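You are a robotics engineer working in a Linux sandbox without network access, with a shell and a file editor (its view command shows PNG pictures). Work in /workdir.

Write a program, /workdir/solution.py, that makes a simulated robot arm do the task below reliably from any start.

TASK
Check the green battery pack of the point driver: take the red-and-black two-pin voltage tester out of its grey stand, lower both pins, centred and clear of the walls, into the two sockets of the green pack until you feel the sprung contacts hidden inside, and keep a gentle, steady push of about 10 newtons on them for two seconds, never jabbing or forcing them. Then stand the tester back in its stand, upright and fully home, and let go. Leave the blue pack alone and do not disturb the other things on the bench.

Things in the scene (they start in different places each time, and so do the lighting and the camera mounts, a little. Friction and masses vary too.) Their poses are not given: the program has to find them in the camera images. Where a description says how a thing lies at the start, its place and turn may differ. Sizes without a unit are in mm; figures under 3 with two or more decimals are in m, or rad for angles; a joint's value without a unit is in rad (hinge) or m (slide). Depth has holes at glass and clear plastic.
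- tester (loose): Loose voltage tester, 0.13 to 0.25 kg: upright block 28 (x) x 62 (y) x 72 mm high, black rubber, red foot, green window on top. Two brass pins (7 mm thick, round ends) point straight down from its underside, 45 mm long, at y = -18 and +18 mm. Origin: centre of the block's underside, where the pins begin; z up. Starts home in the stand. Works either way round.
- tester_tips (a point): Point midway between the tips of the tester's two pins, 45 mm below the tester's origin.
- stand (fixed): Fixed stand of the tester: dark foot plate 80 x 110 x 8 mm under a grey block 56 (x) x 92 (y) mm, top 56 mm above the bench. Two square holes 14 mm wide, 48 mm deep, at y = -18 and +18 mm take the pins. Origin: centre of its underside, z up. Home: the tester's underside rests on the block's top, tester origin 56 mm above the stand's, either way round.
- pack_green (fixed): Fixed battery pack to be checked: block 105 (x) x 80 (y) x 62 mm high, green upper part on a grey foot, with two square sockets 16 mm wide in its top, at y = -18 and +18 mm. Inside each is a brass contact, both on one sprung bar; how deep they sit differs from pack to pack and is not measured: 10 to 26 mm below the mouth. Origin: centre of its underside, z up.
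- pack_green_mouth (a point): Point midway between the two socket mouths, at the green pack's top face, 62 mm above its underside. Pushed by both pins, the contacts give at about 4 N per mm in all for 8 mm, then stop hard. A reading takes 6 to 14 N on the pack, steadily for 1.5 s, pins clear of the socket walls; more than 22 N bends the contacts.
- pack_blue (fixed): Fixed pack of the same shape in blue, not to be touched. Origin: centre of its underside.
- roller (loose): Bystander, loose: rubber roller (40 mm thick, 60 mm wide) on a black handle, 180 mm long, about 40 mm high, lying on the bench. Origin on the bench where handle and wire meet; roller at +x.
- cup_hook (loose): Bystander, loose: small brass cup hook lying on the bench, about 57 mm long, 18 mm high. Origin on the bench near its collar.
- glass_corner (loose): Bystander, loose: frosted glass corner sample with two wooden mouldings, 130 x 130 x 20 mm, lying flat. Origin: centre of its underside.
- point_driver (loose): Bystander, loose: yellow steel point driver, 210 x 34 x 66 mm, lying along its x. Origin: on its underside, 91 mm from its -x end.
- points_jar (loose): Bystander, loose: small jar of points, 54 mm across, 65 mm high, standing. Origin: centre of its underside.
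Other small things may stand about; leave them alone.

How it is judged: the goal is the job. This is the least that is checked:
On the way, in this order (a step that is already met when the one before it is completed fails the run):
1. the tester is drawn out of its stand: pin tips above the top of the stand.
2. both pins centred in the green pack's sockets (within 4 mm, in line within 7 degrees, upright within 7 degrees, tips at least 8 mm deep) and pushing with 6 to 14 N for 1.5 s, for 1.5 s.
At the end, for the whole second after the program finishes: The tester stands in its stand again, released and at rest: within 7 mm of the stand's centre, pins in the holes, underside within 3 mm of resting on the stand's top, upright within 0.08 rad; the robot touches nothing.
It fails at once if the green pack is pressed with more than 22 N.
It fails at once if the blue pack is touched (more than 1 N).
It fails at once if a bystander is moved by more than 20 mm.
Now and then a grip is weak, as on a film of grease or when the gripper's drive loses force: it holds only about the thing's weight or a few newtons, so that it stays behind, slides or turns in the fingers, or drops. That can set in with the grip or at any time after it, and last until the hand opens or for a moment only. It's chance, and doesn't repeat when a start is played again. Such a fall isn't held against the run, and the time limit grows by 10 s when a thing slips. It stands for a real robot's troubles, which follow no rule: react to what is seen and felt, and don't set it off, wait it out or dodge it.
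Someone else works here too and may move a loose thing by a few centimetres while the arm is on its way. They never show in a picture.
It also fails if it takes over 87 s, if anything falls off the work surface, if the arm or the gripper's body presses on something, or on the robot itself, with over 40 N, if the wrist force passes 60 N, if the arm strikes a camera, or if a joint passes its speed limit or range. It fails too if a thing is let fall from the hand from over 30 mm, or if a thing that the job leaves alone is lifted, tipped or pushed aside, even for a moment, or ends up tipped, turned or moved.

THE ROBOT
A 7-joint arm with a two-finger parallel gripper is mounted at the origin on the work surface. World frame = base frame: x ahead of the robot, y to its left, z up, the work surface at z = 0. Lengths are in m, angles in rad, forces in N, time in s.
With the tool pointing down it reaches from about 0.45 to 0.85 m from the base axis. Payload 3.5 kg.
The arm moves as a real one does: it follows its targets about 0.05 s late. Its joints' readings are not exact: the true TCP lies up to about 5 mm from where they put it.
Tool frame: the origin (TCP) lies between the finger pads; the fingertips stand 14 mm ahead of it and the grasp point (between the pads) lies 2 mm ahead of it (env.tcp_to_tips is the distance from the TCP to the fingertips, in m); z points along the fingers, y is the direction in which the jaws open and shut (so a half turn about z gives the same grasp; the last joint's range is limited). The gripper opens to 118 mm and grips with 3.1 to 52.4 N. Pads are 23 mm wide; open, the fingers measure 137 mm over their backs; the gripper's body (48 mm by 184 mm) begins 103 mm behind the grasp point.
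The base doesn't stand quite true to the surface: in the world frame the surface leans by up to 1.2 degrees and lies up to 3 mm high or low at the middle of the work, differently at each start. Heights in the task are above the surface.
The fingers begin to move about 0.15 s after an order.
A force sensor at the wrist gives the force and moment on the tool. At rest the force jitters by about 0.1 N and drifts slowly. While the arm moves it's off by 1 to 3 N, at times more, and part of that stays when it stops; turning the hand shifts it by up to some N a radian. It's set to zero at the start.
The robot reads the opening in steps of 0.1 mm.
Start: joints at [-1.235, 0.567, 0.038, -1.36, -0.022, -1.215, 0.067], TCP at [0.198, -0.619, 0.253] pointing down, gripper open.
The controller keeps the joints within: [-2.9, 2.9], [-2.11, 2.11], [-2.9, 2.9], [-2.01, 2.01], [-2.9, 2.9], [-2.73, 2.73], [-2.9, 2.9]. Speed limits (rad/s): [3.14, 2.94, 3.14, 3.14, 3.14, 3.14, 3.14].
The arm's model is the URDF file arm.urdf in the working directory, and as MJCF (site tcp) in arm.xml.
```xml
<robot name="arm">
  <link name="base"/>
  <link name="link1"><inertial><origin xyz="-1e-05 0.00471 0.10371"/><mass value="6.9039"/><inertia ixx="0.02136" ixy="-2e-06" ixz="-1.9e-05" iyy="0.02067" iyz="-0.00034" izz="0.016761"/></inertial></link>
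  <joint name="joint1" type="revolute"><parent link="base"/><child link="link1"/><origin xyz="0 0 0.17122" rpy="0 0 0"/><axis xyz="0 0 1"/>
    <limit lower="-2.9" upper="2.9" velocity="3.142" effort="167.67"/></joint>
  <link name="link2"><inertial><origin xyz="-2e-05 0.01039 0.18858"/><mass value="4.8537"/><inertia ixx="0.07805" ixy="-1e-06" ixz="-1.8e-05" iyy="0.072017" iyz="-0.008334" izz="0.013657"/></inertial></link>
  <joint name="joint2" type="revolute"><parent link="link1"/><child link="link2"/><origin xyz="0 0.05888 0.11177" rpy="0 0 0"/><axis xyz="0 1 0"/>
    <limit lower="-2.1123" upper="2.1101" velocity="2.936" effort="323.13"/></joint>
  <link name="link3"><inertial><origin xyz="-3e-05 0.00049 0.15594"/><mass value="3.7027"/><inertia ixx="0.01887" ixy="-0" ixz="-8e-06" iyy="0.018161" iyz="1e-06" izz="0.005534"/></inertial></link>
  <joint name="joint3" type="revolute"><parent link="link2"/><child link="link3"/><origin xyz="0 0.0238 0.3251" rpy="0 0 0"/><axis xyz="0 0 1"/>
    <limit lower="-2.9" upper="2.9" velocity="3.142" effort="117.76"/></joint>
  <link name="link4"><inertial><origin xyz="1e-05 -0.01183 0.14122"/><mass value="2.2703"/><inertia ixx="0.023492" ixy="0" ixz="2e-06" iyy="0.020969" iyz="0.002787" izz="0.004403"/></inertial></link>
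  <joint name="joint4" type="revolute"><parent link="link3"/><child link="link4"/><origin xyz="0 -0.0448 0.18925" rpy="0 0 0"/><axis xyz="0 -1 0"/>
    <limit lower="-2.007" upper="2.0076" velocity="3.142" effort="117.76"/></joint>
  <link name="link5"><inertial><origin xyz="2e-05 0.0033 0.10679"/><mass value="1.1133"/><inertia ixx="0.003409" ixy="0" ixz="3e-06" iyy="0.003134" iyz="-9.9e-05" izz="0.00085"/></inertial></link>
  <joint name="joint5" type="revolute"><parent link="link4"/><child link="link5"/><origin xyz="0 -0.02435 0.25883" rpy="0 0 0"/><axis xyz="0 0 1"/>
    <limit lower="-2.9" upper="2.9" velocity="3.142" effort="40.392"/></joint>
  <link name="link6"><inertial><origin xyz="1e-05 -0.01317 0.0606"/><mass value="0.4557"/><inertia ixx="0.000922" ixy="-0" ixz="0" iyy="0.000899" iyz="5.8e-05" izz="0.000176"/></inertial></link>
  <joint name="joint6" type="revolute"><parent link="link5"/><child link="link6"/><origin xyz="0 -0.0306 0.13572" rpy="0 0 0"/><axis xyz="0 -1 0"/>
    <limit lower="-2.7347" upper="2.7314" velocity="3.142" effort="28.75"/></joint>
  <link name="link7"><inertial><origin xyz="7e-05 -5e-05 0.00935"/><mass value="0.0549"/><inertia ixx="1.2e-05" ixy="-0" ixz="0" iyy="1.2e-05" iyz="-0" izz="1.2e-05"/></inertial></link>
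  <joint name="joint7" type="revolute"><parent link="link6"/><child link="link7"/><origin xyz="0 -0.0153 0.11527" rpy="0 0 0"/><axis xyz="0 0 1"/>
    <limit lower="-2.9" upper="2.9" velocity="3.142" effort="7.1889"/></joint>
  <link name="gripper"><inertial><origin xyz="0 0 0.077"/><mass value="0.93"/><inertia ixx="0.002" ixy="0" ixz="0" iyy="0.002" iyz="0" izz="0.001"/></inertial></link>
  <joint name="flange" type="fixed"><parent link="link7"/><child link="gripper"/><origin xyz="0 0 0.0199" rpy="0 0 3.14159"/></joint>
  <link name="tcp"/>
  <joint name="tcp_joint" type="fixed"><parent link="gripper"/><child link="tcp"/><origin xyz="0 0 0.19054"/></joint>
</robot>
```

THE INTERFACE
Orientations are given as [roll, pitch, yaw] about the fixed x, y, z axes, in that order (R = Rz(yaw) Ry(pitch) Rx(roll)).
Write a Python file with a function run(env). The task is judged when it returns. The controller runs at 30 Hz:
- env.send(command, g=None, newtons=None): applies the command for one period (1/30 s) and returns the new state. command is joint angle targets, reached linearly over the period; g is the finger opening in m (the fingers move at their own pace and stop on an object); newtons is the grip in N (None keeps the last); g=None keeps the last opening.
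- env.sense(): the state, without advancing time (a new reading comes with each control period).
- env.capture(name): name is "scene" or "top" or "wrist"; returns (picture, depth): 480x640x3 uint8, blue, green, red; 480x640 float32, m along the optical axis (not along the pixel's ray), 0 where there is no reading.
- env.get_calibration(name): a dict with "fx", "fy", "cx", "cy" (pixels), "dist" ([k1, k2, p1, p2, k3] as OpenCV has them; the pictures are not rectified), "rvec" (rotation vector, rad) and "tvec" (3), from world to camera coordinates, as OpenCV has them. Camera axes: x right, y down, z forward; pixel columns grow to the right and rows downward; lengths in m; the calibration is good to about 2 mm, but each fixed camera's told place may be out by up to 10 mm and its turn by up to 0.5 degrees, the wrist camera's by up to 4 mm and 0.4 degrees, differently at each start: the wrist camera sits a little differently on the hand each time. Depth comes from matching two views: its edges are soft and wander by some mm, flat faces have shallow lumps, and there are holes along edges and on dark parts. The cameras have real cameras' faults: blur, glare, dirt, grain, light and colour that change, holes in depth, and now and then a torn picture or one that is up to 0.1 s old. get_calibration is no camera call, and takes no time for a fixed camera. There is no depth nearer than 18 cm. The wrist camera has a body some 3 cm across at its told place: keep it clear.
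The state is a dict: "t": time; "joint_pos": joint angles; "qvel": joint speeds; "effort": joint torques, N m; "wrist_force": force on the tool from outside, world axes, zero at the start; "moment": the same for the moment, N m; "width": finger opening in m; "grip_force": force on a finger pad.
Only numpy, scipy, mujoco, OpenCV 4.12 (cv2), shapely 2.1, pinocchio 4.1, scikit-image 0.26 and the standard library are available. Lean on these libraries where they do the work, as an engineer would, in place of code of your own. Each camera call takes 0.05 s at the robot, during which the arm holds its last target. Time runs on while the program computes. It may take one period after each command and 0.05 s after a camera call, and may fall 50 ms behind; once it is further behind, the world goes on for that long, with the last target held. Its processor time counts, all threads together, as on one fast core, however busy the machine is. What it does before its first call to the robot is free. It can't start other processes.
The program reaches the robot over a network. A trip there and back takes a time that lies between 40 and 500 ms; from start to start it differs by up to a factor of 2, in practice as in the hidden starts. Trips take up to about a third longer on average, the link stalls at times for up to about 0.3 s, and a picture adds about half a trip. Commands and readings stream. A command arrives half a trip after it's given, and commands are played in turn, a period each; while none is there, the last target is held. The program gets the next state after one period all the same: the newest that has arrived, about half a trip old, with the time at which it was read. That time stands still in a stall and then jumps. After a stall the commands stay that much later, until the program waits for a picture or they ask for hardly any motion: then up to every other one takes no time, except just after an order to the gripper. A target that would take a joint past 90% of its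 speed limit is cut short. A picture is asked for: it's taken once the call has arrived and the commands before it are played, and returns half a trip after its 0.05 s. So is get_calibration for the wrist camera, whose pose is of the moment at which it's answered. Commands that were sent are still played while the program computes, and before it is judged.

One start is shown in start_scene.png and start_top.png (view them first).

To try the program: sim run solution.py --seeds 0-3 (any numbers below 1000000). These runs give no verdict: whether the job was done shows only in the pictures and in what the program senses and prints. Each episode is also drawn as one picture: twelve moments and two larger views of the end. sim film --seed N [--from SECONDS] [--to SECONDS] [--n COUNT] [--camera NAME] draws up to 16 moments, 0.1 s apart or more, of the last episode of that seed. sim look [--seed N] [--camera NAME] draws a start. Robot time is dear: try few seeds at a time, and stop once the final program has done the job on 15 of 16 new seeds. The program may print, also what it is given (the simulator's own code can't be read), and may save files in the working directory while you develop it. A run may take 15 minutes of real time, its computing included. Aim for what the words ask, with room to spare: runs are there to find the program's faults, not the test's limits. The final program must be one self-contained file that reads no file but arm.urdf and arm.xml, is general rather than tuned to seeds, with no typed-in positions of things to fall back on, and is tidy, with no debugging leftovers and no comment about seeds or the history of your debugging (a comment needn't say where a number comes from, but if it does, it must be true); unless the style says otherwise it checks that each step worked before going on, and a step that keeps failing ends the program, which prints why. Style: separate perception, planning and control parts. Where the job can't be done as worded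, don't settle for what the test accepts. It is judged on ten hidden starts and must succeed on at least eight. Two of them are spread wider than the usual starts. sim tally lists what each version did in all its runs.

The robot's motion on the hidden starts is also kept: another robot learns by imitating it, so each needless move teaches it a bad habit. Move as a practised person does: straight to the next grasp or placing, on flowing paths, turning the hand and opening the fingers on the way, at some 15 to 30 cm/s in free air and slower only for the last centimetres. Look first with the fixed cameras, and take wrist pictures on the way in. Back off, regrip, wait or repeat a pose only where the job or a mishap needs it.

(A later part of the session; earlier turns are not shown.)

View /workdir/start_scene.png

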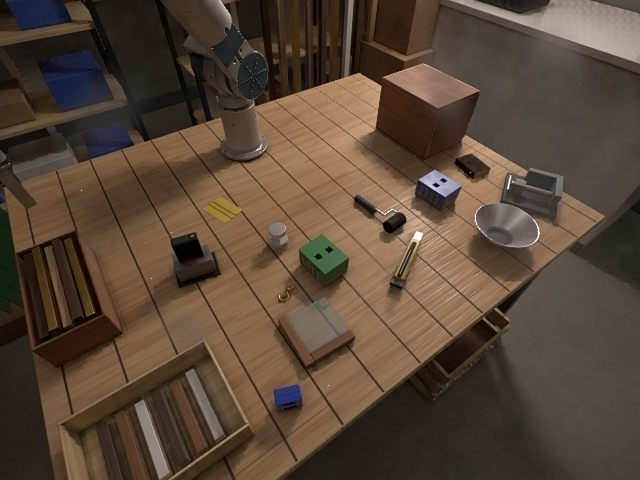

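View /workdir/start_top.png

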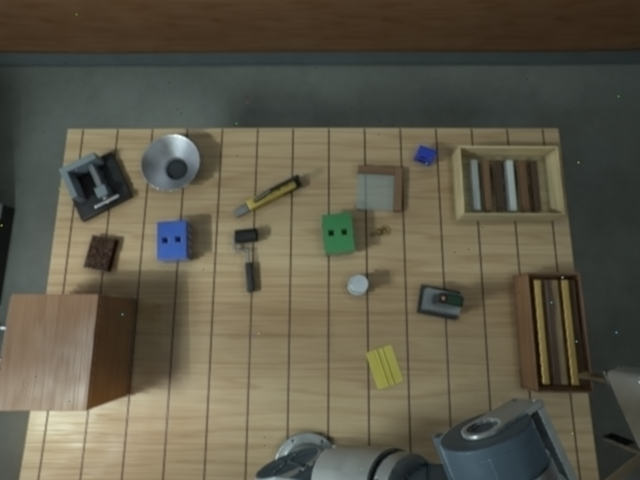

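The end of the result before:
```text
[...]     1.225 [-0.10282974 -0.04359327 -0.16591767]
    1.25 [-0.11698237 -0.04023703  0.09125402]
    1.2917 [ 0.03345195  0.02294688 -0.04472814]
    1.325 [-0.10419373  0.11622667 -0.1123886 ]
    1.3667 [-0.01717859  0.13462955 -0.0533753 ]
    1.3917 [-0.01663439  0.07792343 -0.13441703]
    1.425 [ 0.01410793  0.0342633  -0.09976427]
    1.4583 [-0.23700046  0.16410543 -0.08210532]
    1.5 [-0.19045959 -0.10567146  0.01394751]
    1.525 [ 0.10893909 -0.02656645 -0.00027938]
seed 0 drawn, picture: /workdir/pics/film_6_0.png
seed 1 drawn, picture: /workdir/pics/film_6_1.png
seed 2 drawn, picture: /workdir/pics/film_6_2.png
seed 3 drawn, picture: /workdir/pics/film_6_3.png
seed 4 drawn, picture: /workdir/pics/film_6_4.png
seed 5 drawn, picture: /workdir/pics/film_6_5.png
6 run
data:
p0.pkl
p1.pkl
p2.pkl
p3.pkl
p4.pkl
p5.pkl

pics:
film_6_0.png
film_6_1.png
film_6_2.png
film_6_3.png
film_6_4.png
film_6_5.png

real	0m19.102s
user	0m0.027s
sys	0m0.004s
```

```bash
cd /workdir; cat > v.py <<'E'
import pickle,numpy as np,cv2,mujoco
from scipy.spatial.transform import Rotation as Rot
np.set_printoptions(precision=4,suppress=True)
D=[pickle.load(open(f'data/p{k}.pkl','rb')) for k in range(6)]
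for n in ['top','scene']:
    cv2.imwrite(f'pics/all_{n}.png',np.vstack([np.hstack([D[k][n][0][0] for k in r]) for r in [(0,1,2),(3,4,5)]]))
def dv(d,a,b): 
    x=cv2.applyColorMap(np.clip((d-a)/(b-a)*255,0,255).astype(np.uint8),cv2.COLORMAP_TURBO);x[d==0]=0;return x
cv2.imwrite('pics/w.png',np.vstack([np.hstack([D[0]['wrist'][0][0],dv(D[0]['wrist'][0][1],.15,.6)]),np.hstack([dv(D[0]['top'][0][1],1,1.4),dv(D[0]['scene'][0][1],.6,1.6)])]))
m=mujoco.MjModel.from_xml_path('arm.xml');d=mujoco.MjData(m)
for x in D:
    d.qpos[:]=x['s']['joint_pos'];mujoco.mj_kinematics(m,d)
    R=d.site_xmat[0].reshape(3,3);p=d.site_xpos[0]
    c=x['wrist'][0][2];Rc=cv2.Rodrigues(c['rvec'])[0];pc=-Rc.T@c['tvec']
    print(p,R.T@(pc-p));print(R.T@Rc.T)
    for n in ['top','scene']:
        c=x[n][0][2];Rc=cv2.Rodrigues(c['rvec'])[0];print(n,-Rc.T@c['tvec'])
print(R)
E
python v.py
```

View /workdir/pics/all_top.png

View /workdir/pics/all_scene.png

View /workdir/pics/w.png

View /workdir/pics/film_6_0.png

```text
[ 0.1975 -0.619   0.2518] [ 0.0783  0.0022 -0.1724]
[[-0.001  -0.9666 -0.2564]
 [ 1.     -0.0011  0.0003]
 [-0.0006 -0.2564  0.9666]]
top [ 0.3451 -0.0506  1.2063]
scene [ 1.0597 -0.4164  0.7503]
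[ 0.1975 -0.619   0.2518] [ 0.0783  0.0022 -0.1724]
[[-0.001  -0.9666 -0.2564]
 [ 1.     -0.0012  0.0003]
 [-0.0006 -0.2564  0.9666]]
top [ 0.3523 -0.0439  1.212 ]
scene [ 1.0714 -0.4079  0.7399]
[ 0.1975 -0.619   0.2518] [ 0.0784  0.0022 -0.1715]
[[-0.001  -0.9663 -0.2575]
 [ 1.     -0.0012  0.0004]
 [-0.0007 -0.2575  0.9663]]
top [ 0.3616 -0.0408  1.2073]
scene [ 1.0724 -0.4264  0.7122]
[ 0.1975 -0.619   0.2518] [ 0.0783  0.0022 -0.1724]
[[-0.001  -0.9666 -0.2564]
 [ 1.     -0.0011  0.0003]
 [-0.0006 -0.2564  0.9666]]
top [ 0.3645 -0.0675  1.1882]
scene [ 1.0563 -0.4154  0.7604]
[ 0.1975 -0.619   0.2518] [ 0.0783  0.0022 -0.1724]
[[-0.001  -0.9666 -0.2564]
 [ 1.     -0.0012  0.0003]
 [-0.0006 -0.2564  0.9666]]
top [ 0.3577 -0.0516  1.211 ]
scene [ 1.0805 -0.3856  0.7469]
[ 0.1975 -0.619   0.2518] [ 0.0783  0.0022 -0.1724]
[[-0.001  -0.9666 -0.2564]
 [ 1.     -0.0012  0.0003]
 [-0.0006 -0.2564  0.9666]]
top [ 0.3541 -0.0521  1.1933]
scene [ 1.0645 -0.4294  0.7387]
[[ 0.304  -0.9527 -0.0004]
 [-0.9527 -0.304   0.0013]
 [-0.0013 -0.     -1.    ]]
```

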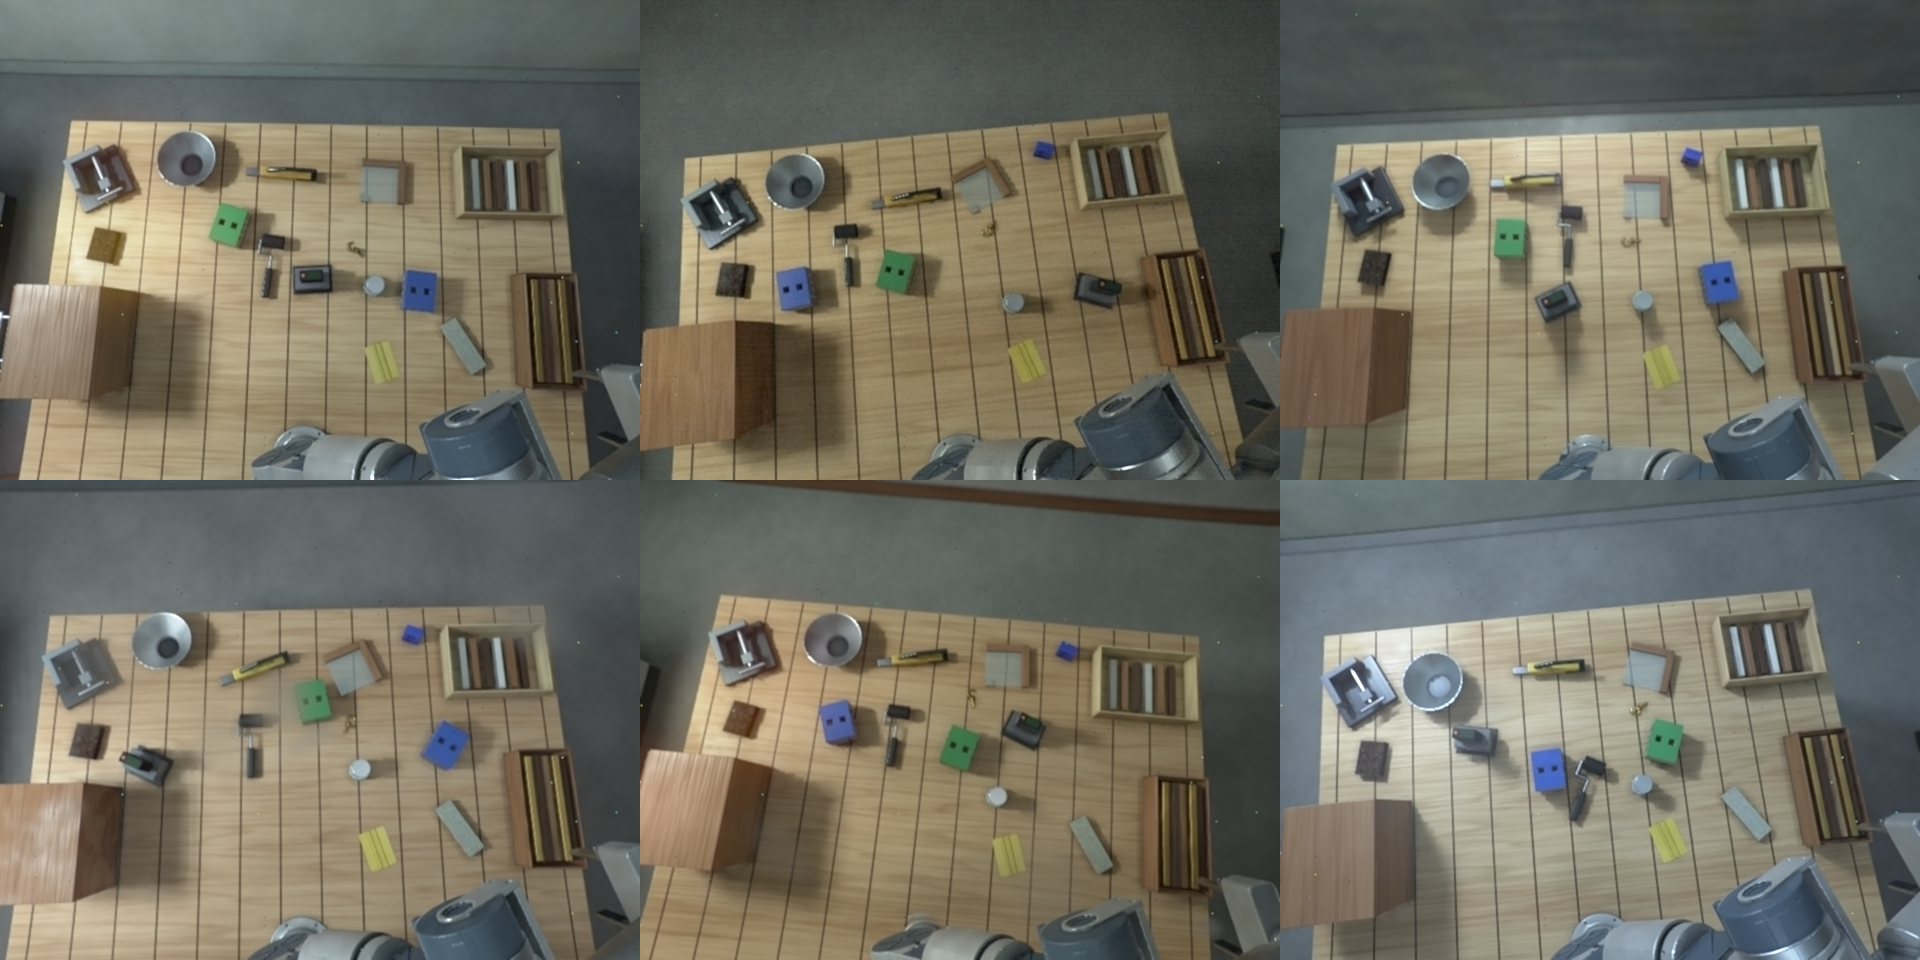

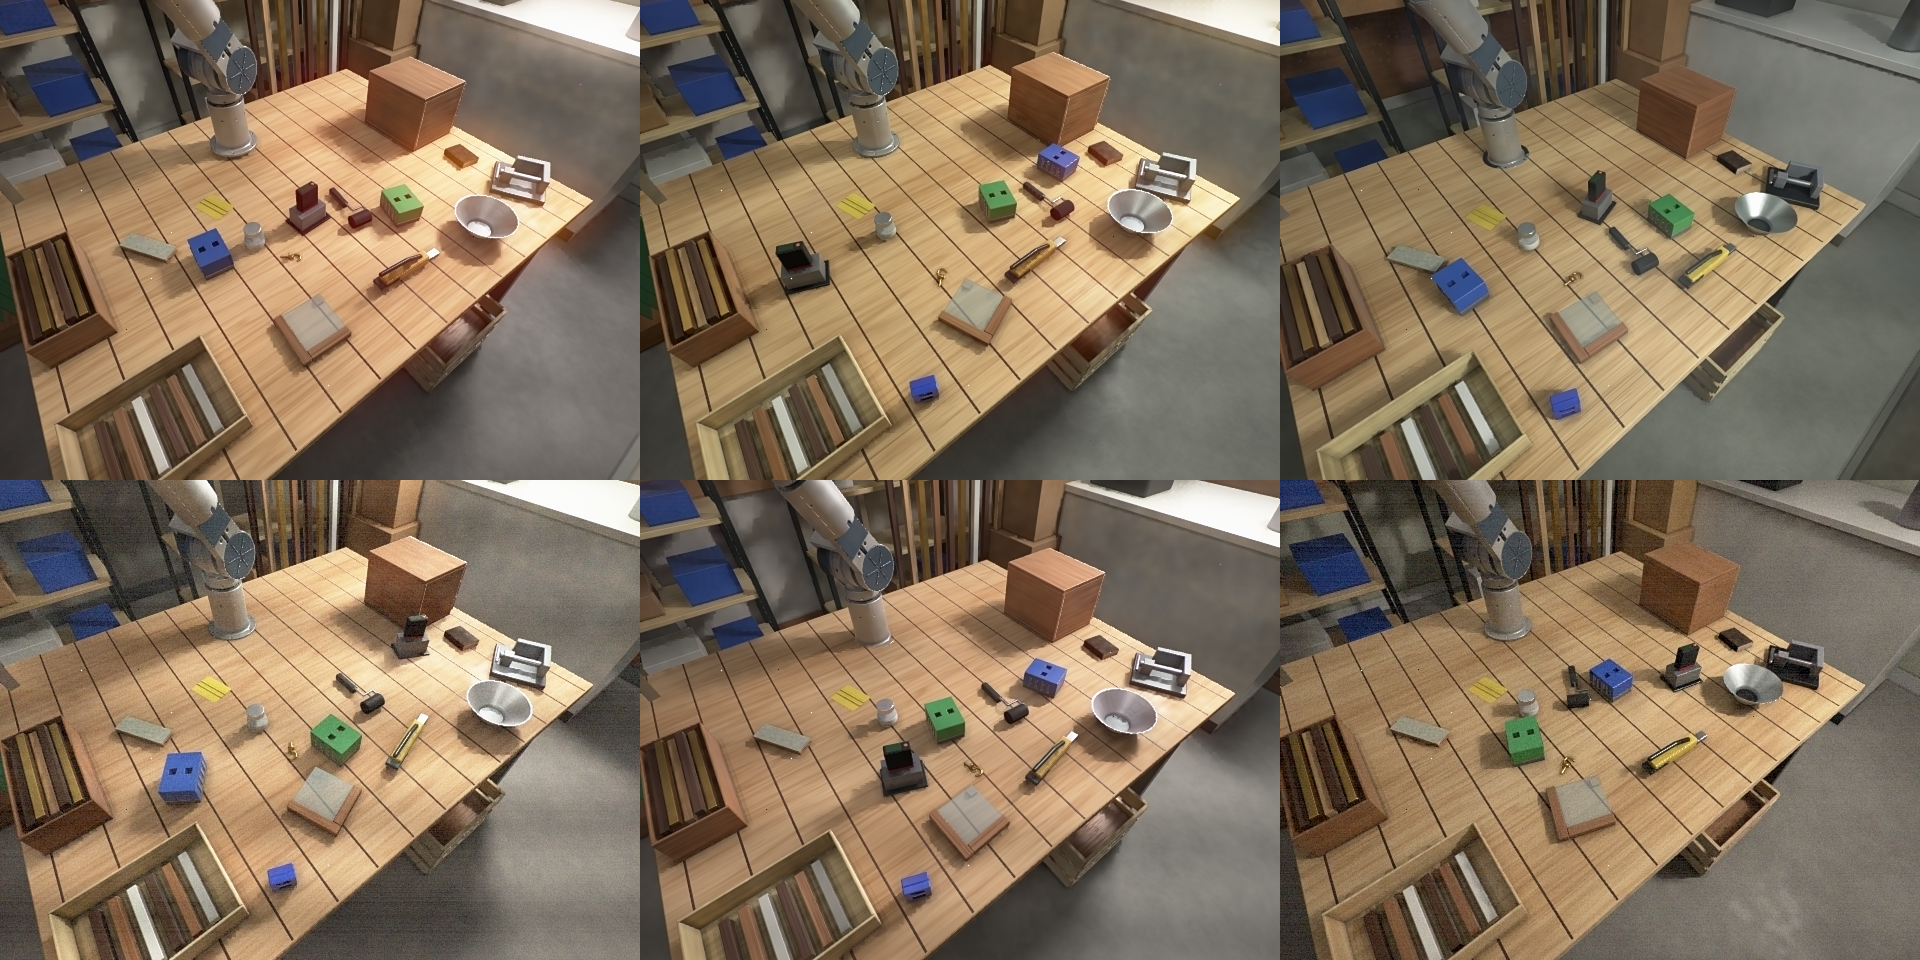

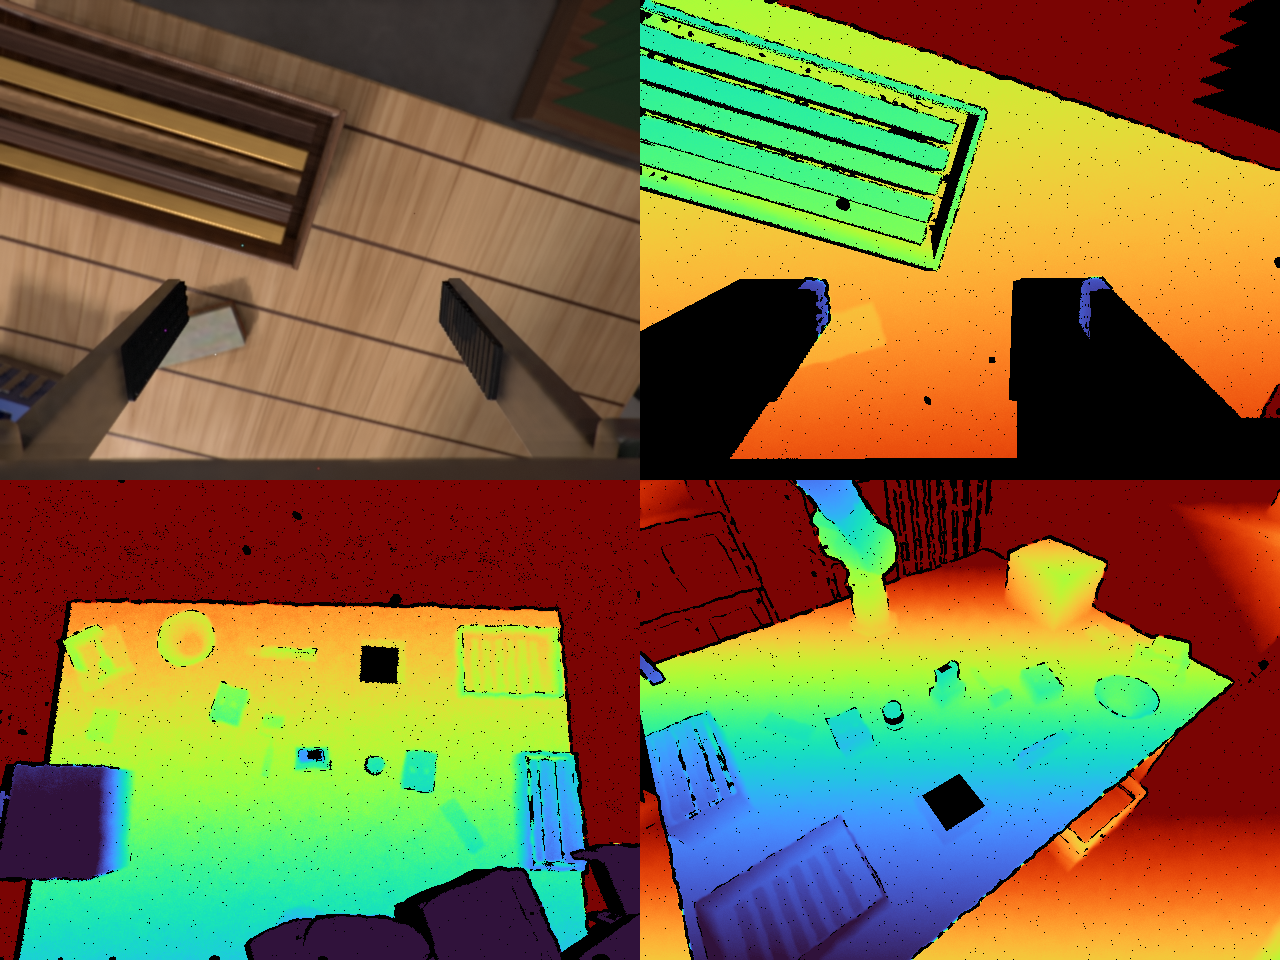

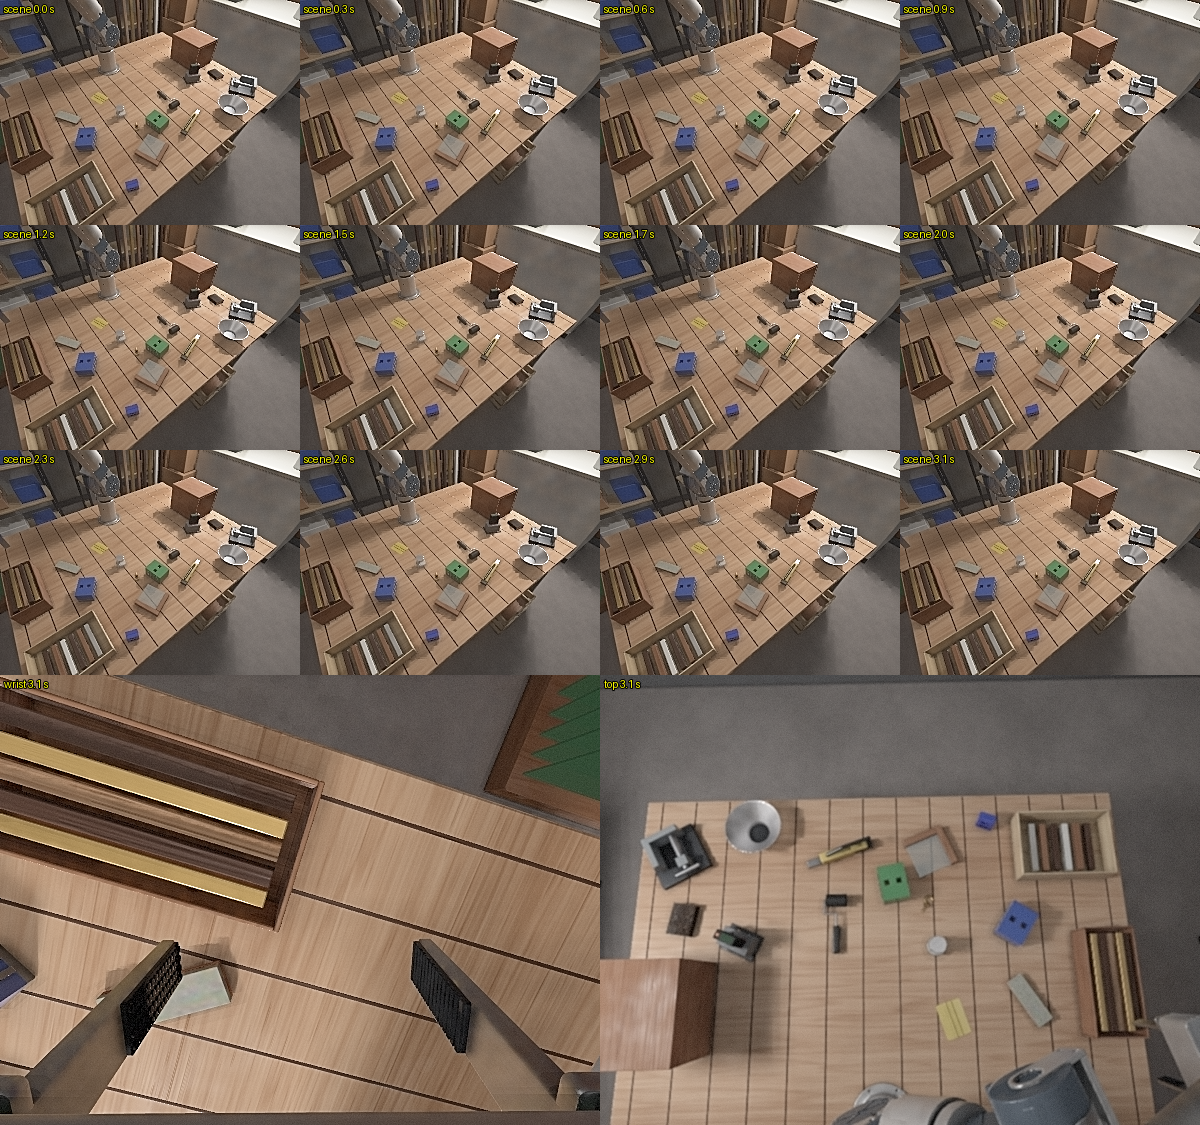

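```bash
cd /workdir; cat > v2.py <<'E'
import pickle,numpy as np,cv2
np.set_printoptions(precision=4,suppress=True)
D=[pickle.load(open(f'data/p{k}.pkl','rb')) for k in range(6)]
def cloud(d,c):
    K=np.array([[c['fx'],0,c['cx']],[0,c['fy'],c['cy']],[0,0,1]])
    u,v=np.meshgrid(np.arange(640.),np.arange(480.))
    n=cv2.undistortPoints(np.stack([u,v],-1).reshape(-1,1,2),K,c['dist']).reshape(480,640,2)
    P=np.dstack([n*d[...,None],d]);R=cv2.Rodrigues(c['rvec'])[0]
    return (P-c['tvec'])@R
rows=[];rows2=[]
T=[(313,277),(460,288),(277,300),(147,285),(384,248),(194,260)]
S=[(308,205),(162,265),(318,195),(410,155),(262,285),(403,186)]
for k,x in enumerate(D):
  r=[]
  for n,(u,v) in (('top',T[k]),('scene',S[k])):
    im,d,c=x[n][0];P=cloud(d,c)
    h=cv2.applyColorMap(np.clip((P[...,2]+.02)/.18*255,0,255).astype(np.uint8),cv2.COLORMAP_TURBO);h[d==0]=0
    r+=[cv2.resize(a[v-40:v+40,u-40:u+40],None,fx=4,fy=4,interpolation=cv2.INTER_NEAREST) for a in (im,h)]
    if n=='top':
        m=(d>0)&(P[...,1]>.3)&(P[...,2]>.15)&(P[...,0]<.6)&(P[...,0]>0.1)
        print(np.percentile(P[m],[1,50,99],axis=0),P[v,u])
  rows.append(np.vstack(r))
cv2.imwrite('pics/w.png',np.hstack(rows))
E
python v2.py
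```

View /workdir/pics/w.png

```text
[[0.1722 0.4802 0.1545]
 [0.2945 0.5771 0.1977]
 [0.422  0.707  0.2036]] [ 0.3451 -0.0506  1.2063]
[[0.1813 0.4885 0.1554]
 [0.3028 0.5827 0.2103]
 [0.4341 0.7015 0.2164]] [ 0.4277 -0.4003  0.1176]
[[0.17   0.5002 0.1553]
 [0.2936 0.5915 0.204 ]
 [0.4217 0.7082 0.2101]] [ 0.3616 -0.0408  1.2073]
[[0.1852 0.4876 0.1551]
 [0.31   0.5618 0.2128]
 [0.436  0.669  0.2183]] [0.4869 0.3867 0.1063]
[[0.1765 0.4896 0.1542]
 [0.3038 0.5798 0.1948]
 [0.426  0.6983 0.2011]] [ 0.5863 -0.2148  0.0712]
[[0.1782 0.4841 0.1548]
 [0.2992 0.5761 0.2103]
 [0.429  0.693  0.216 ]] [0.5595 0.27   0.1233]
```

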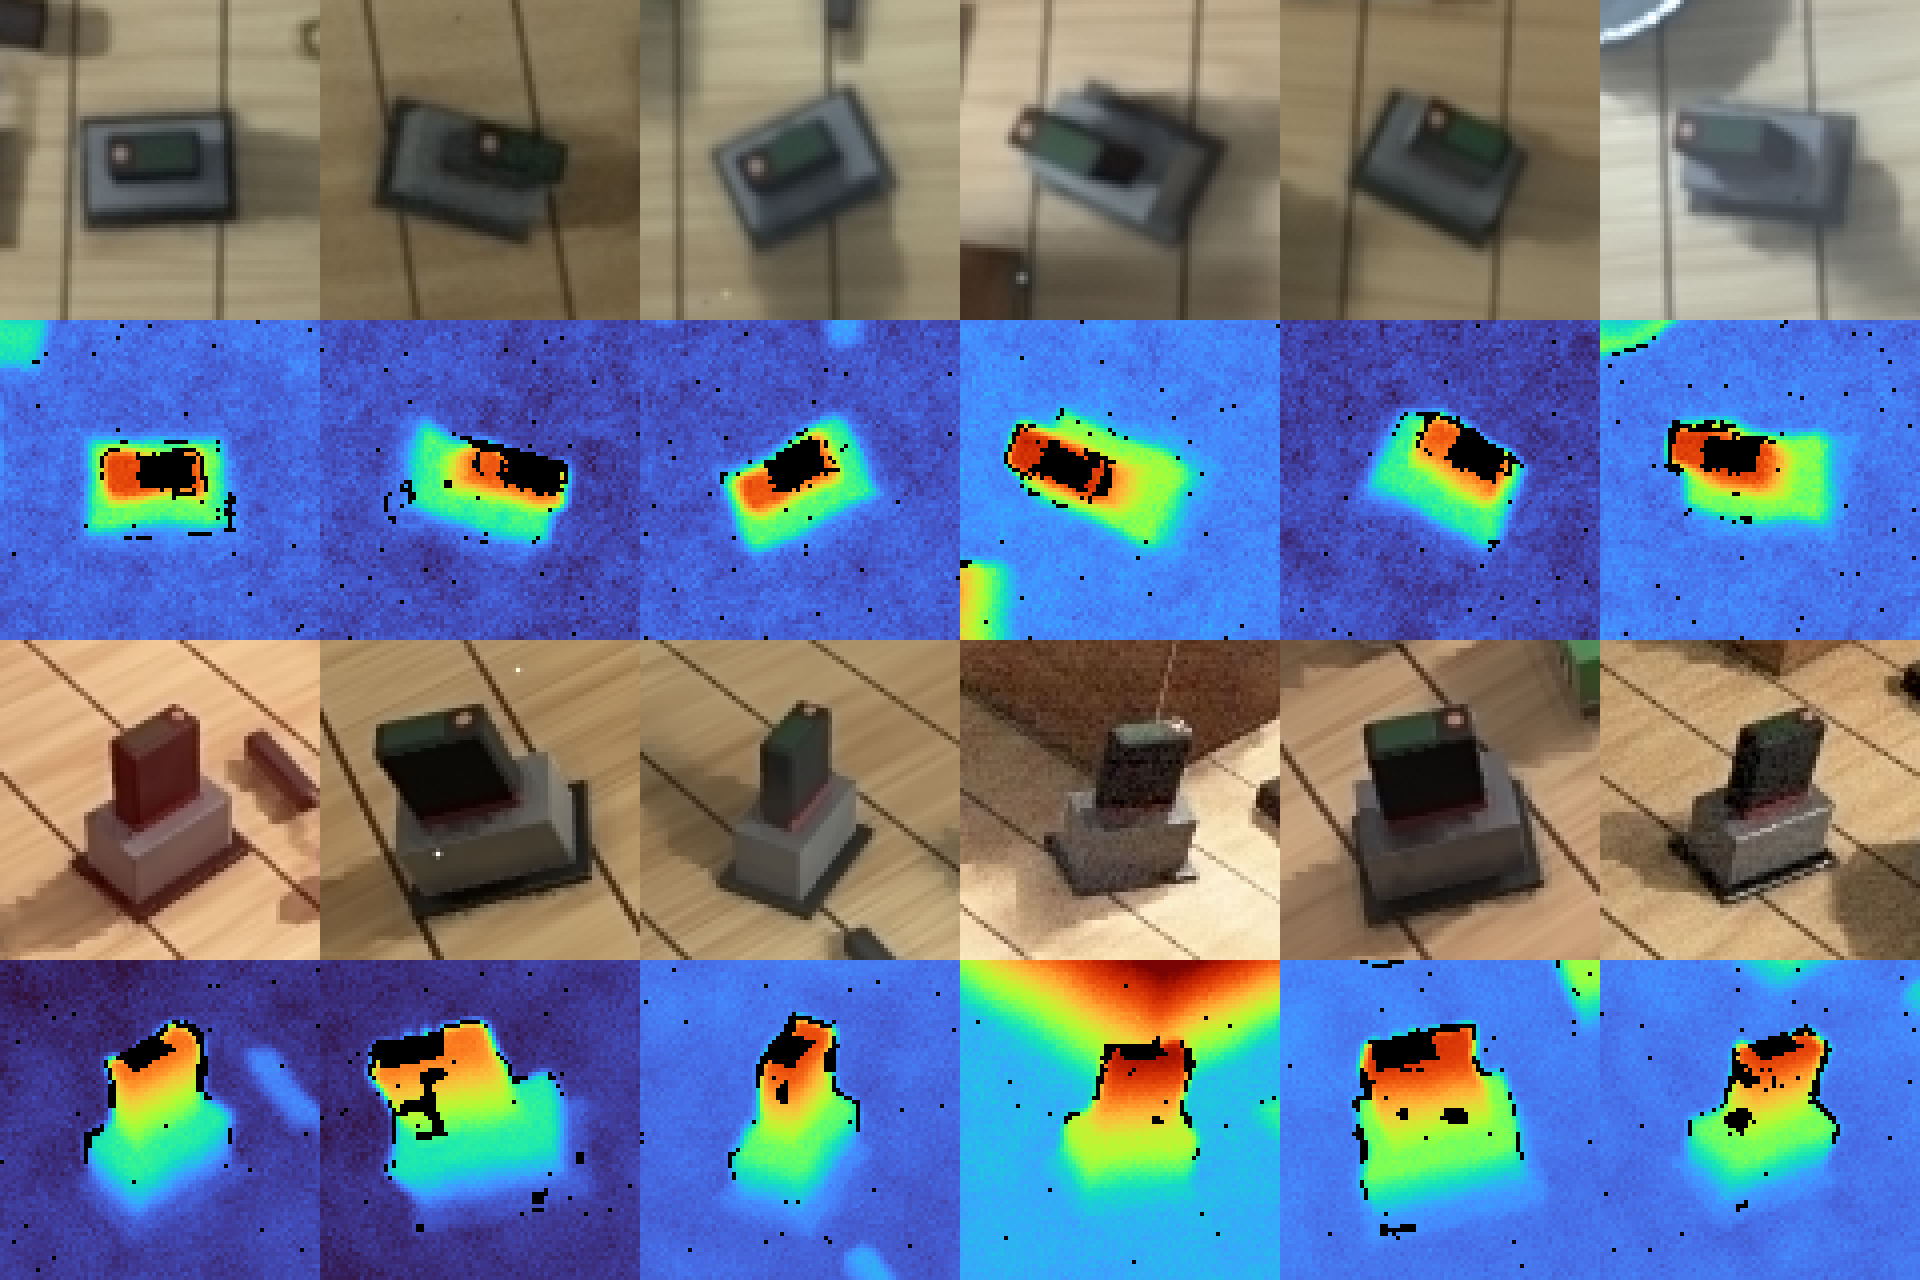

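```bash
cd /workdir; cat > base.py <<'E'
import cv2
import mujoco
import numpy as np
from scipy.spatial.transform import Rotation as Rot
DT=1/30
cv2.setNumThreads(1)
def pose(p=(0,0,0),R=np.eye(3)):
    T=np.eye(4);T[:3,:3]=R;T[:3,3]=p;return T
def rz(a): return Rot.from_euler('z',a).as_matrix()
DOWN=np.diag([1.,-1,-1])
class Kin:
    def __init__(s):
        s.m=mujoco.MjModel.from_xml_path('arm.xml');s.d=mujoco.MjData(s.m)
    def fk(s,q):
        s.d.qpos[:]=q;mujoco.mj_kinematics(s.m,s.d)
        return pose(s.d.site_xpos[0],s.d.site_xmat[0].reshape(3,3))
    def ik(s,T,q,n=4):
        q=q.copy();J=np.zeros((6,7));free=[0,1,3,4,5,6]
        for _ in range(n):
            C=s.fk(q);mujoco.mj_comPos(s.m,s.d);mujoco.mj_jacSite(s.m,s.d,J[:3],J[3:],0)
            e=np.r_[T[:3,3]-C[:3,3],cv2.Rodrigues(T[:3,:3]@C[:3,:3].T)[0].ravel()]
            A=J[:,free];q[free]+=A.T@np.linalg.solve(A@A.T+1e-6*np.eye(6),e)
        return q
_r={}
def cloud(d,c):
    key=(c['fx'],)
    if key not in _r:
        K=np.array([[c['fx'],0,c['cx']],[0,c['fy'],c['cy']],[0,0,1]])
        u,v=np.meshgrid(np.arange(640.),np.arange(480.))
        _r[key]=np.dstack([cv2.undistortPoints(np.stack([u,v],-1).reshape(-1,1,2),K,c['dist']).reshape(480,640,2),np.ones((480,640))])
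    R=cv2.Rodrigues(c['rvec'])[0]
    return (_r[key]*d[...,None]-c['tvec'])@R
def coarse(im,d,c):
    P=cloud(d,c);ok=(d>0)&(P[...,0]>.3)&(P[...,0]<.9)&(abs(P[...,1])<.55)
    Q=P[ok&(abs(P[...,2])<.03)][::7]
    w=np.ones(len(Q),bool)
    for t in (.012,.006,.004,.004):
        A=np.c_[Q[:,:2],np.ones(len(Q))];k=np.linalg.lstsq(A[w],Q[w,2],rcond=None)[0];w=abs(A@k-Q[:,2])<t
    h=P[...,2]-P[...,:2]@k[:2]-k[2]
    hsv=cv2.cvtColor(im,cv2.COLOR_BGR2HSV)
    n,L=cv2.connectedComponents((ok&(h>.035)&(h<.16)).astype(np.uint8));out={}
    for i in range(1,n):
        m=L==i
        if m.sum()<150: continue
        (x,y),(a,b),ang=cv2.minAreaRect(P[m][:,:2].astype(np.float32)*1000);ang=np.radians(ang)
        g=((hsv[m][:,0]>40)&(hsv[m][:,0]<90)&(hsv[m][:,1]>70)).mean();top=np.percentile(h[m],97)
        if a<b: a,b,ang=b,a,ang+np.pi/2
        if g>.5 and top<.08: out['pack']=(x/1e3,y/1e3,(ang+np.pi/2)%np.pi-np.pi/2)
        if .11<top<.145 and 75<a<115 and 45<b<75: out['stand']=(x/1e3,y/1e3,ang%np.pi-np.pi/2)
    return out,k
E
cat base.py > probe2.py; cat >> probe2.py <<'E'
import pickle
def run(env):
    K=Kin();log=[];caps=[];S={'q':env.sense()['joint_pos'].copy(),'tag':''}
    def send(q,g=None,n=None):
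        s=env.send(q,g,n);S['q']=q;log.append((S['tag'],q.copy(),s));return s
    def cap(n,tag):
        im,d=env.capture(n);s=env.sense();c=env.get_calibration(n);caps.append((tag,n,im,d,c,s,S['q'].copy()));return im,d,c
    def go(p,yaw,v=.25,g=None,tag=''):
        S['tag']=tag
        T0=K.fk(S['q']);p0=T0[:3,3].copy();y0=np.arctan2(T0[1,0],T0[0,0]);p=np.array(p)
        n=int(max(np.linalg.norm(p-p0)/v*1.5,abs(yaw-y0)*1.2,.4)*30)
        a0,a1=np.arctan2(p0[1],p0[0]),np.arctan2(p[1],p[0]);r0,r1=np.hypot(*p0[:2]),np.hypot(*p[:2])
        for i in range(1,n+1):
            s=i/n;s=s*s*(3-2*s);a=a0+(a1-a0)*s;r=r0+(r1-r0)*s
            send(K.ik(pose((r*np.cos(a),r*np.sin(a),p0[2]+(p[2]-p0[2])*s),rz(y0+(yaw-y0)*s)@DOWN),S['q']),g)
    def wait(n,g=None,N=None):
        for i in range(n): send(S['q'],g,N)
    o,k=coarse(*cap('top','top'));cap('scene','scene');cap('wrist','w0');print(o,k)
    x,y,a=o['stand'];z0=k@[x,y,1];a-=np.pi/2
    if np.arctan2(y,x)-a>2.7: a+=np.pi
    go((x,y,z0+.20),a,tag='tostand');cap('wrist','stand0');wait(5);cap('wrist','stand1')
    go((x,y,z0+.17),a,g=.07);wait(10);cap('wrist','stand2')
    go((x,y,z0+.22),a,g=.03);wait(10)
    x,y,b=o['pack'];z0=k@[x,y,1];b-=np.pi/2
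    if np.arctan2(y,x)-b>2.7: b+=np.pi
    go((x-.05,y,z0+.21),b,tag='topack');cap('wrist','pack0')
    go((x,y,z0+.18),b);wait(10);cap('wrist','pack1')
    go((x,y,z0+.14),b,v=.06,tag='down');wait(10);go((x,y,z0+.12),b,v=.012,tag='creep');wait(20)
    name='data/q%04d.pkl'%(int(abs(caps[0][4]['tvec'][0])*1e7)%10000);print(name)
    pickle.dump((log,caps),open('/workdir/'+name,'wb'))
E
python - <<'E'
import pickle
from base import *
for k in range(6):
    x=pickle.load(open(f'data/p{k}.pkl','rb'))
    for n in ('top','scene'):
        o,kk=coarse(*x[n][0]);print(n,{a:np.round(b,3).tolist() for a,b in o.items()},kk.round(4))
E
```

```text
top {'pack': [0.62, 0.221, -0.25], 'stand': [0.476, -0.015, 0.061]} [ 0.0182 -0.0004 -0.007 ]
scene {} [ 0.0209  0.0027 -0.0197]
top {'pack': [0.542, 0.128, -0.347], 'stand': [0.426, -0.426, -0.546]} [ 0.0069  0.0158 -0.0012]
scene {'pack': [0.519, 0.14, -0.405]} [ 0.0033  0.0219 -0.0038]
top {'pack': [0.617, 0.214, -0.076], 'stand': [0.433, 0.087, 0.445]} [-0.0177  0.006   0.0051]
scene {'pack': [0.616, 0.201, -0.079]} [-0.0147  0.0027  0.0077]
top {'pack': [0.658, -0.04, 0.195]} [-0.0021  0.0128  0.0066]
scene {'pack': [0.642, -0.037, 0.216]} [-0.0067  0.0168  0.0193]
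top {'stand': [0.602, -0.227, -0.429], 'pack': [0.524, -0.041, -0.23]} [-0.0152 -0.003   0.0019]
scene {'pack': [0.511, -0.038, -0.259]} [-0.016  -0.0031  0.0156]
top {'pack': [0.517, -0.225, -0.356], 'stand': [0.581, 0.296, -0.175]} [-0.0011  0.0174  0.0019]
scene {'pack': [0.507, -0.224, -0.335]} [-0.0037  0.0132  0.0036]
```

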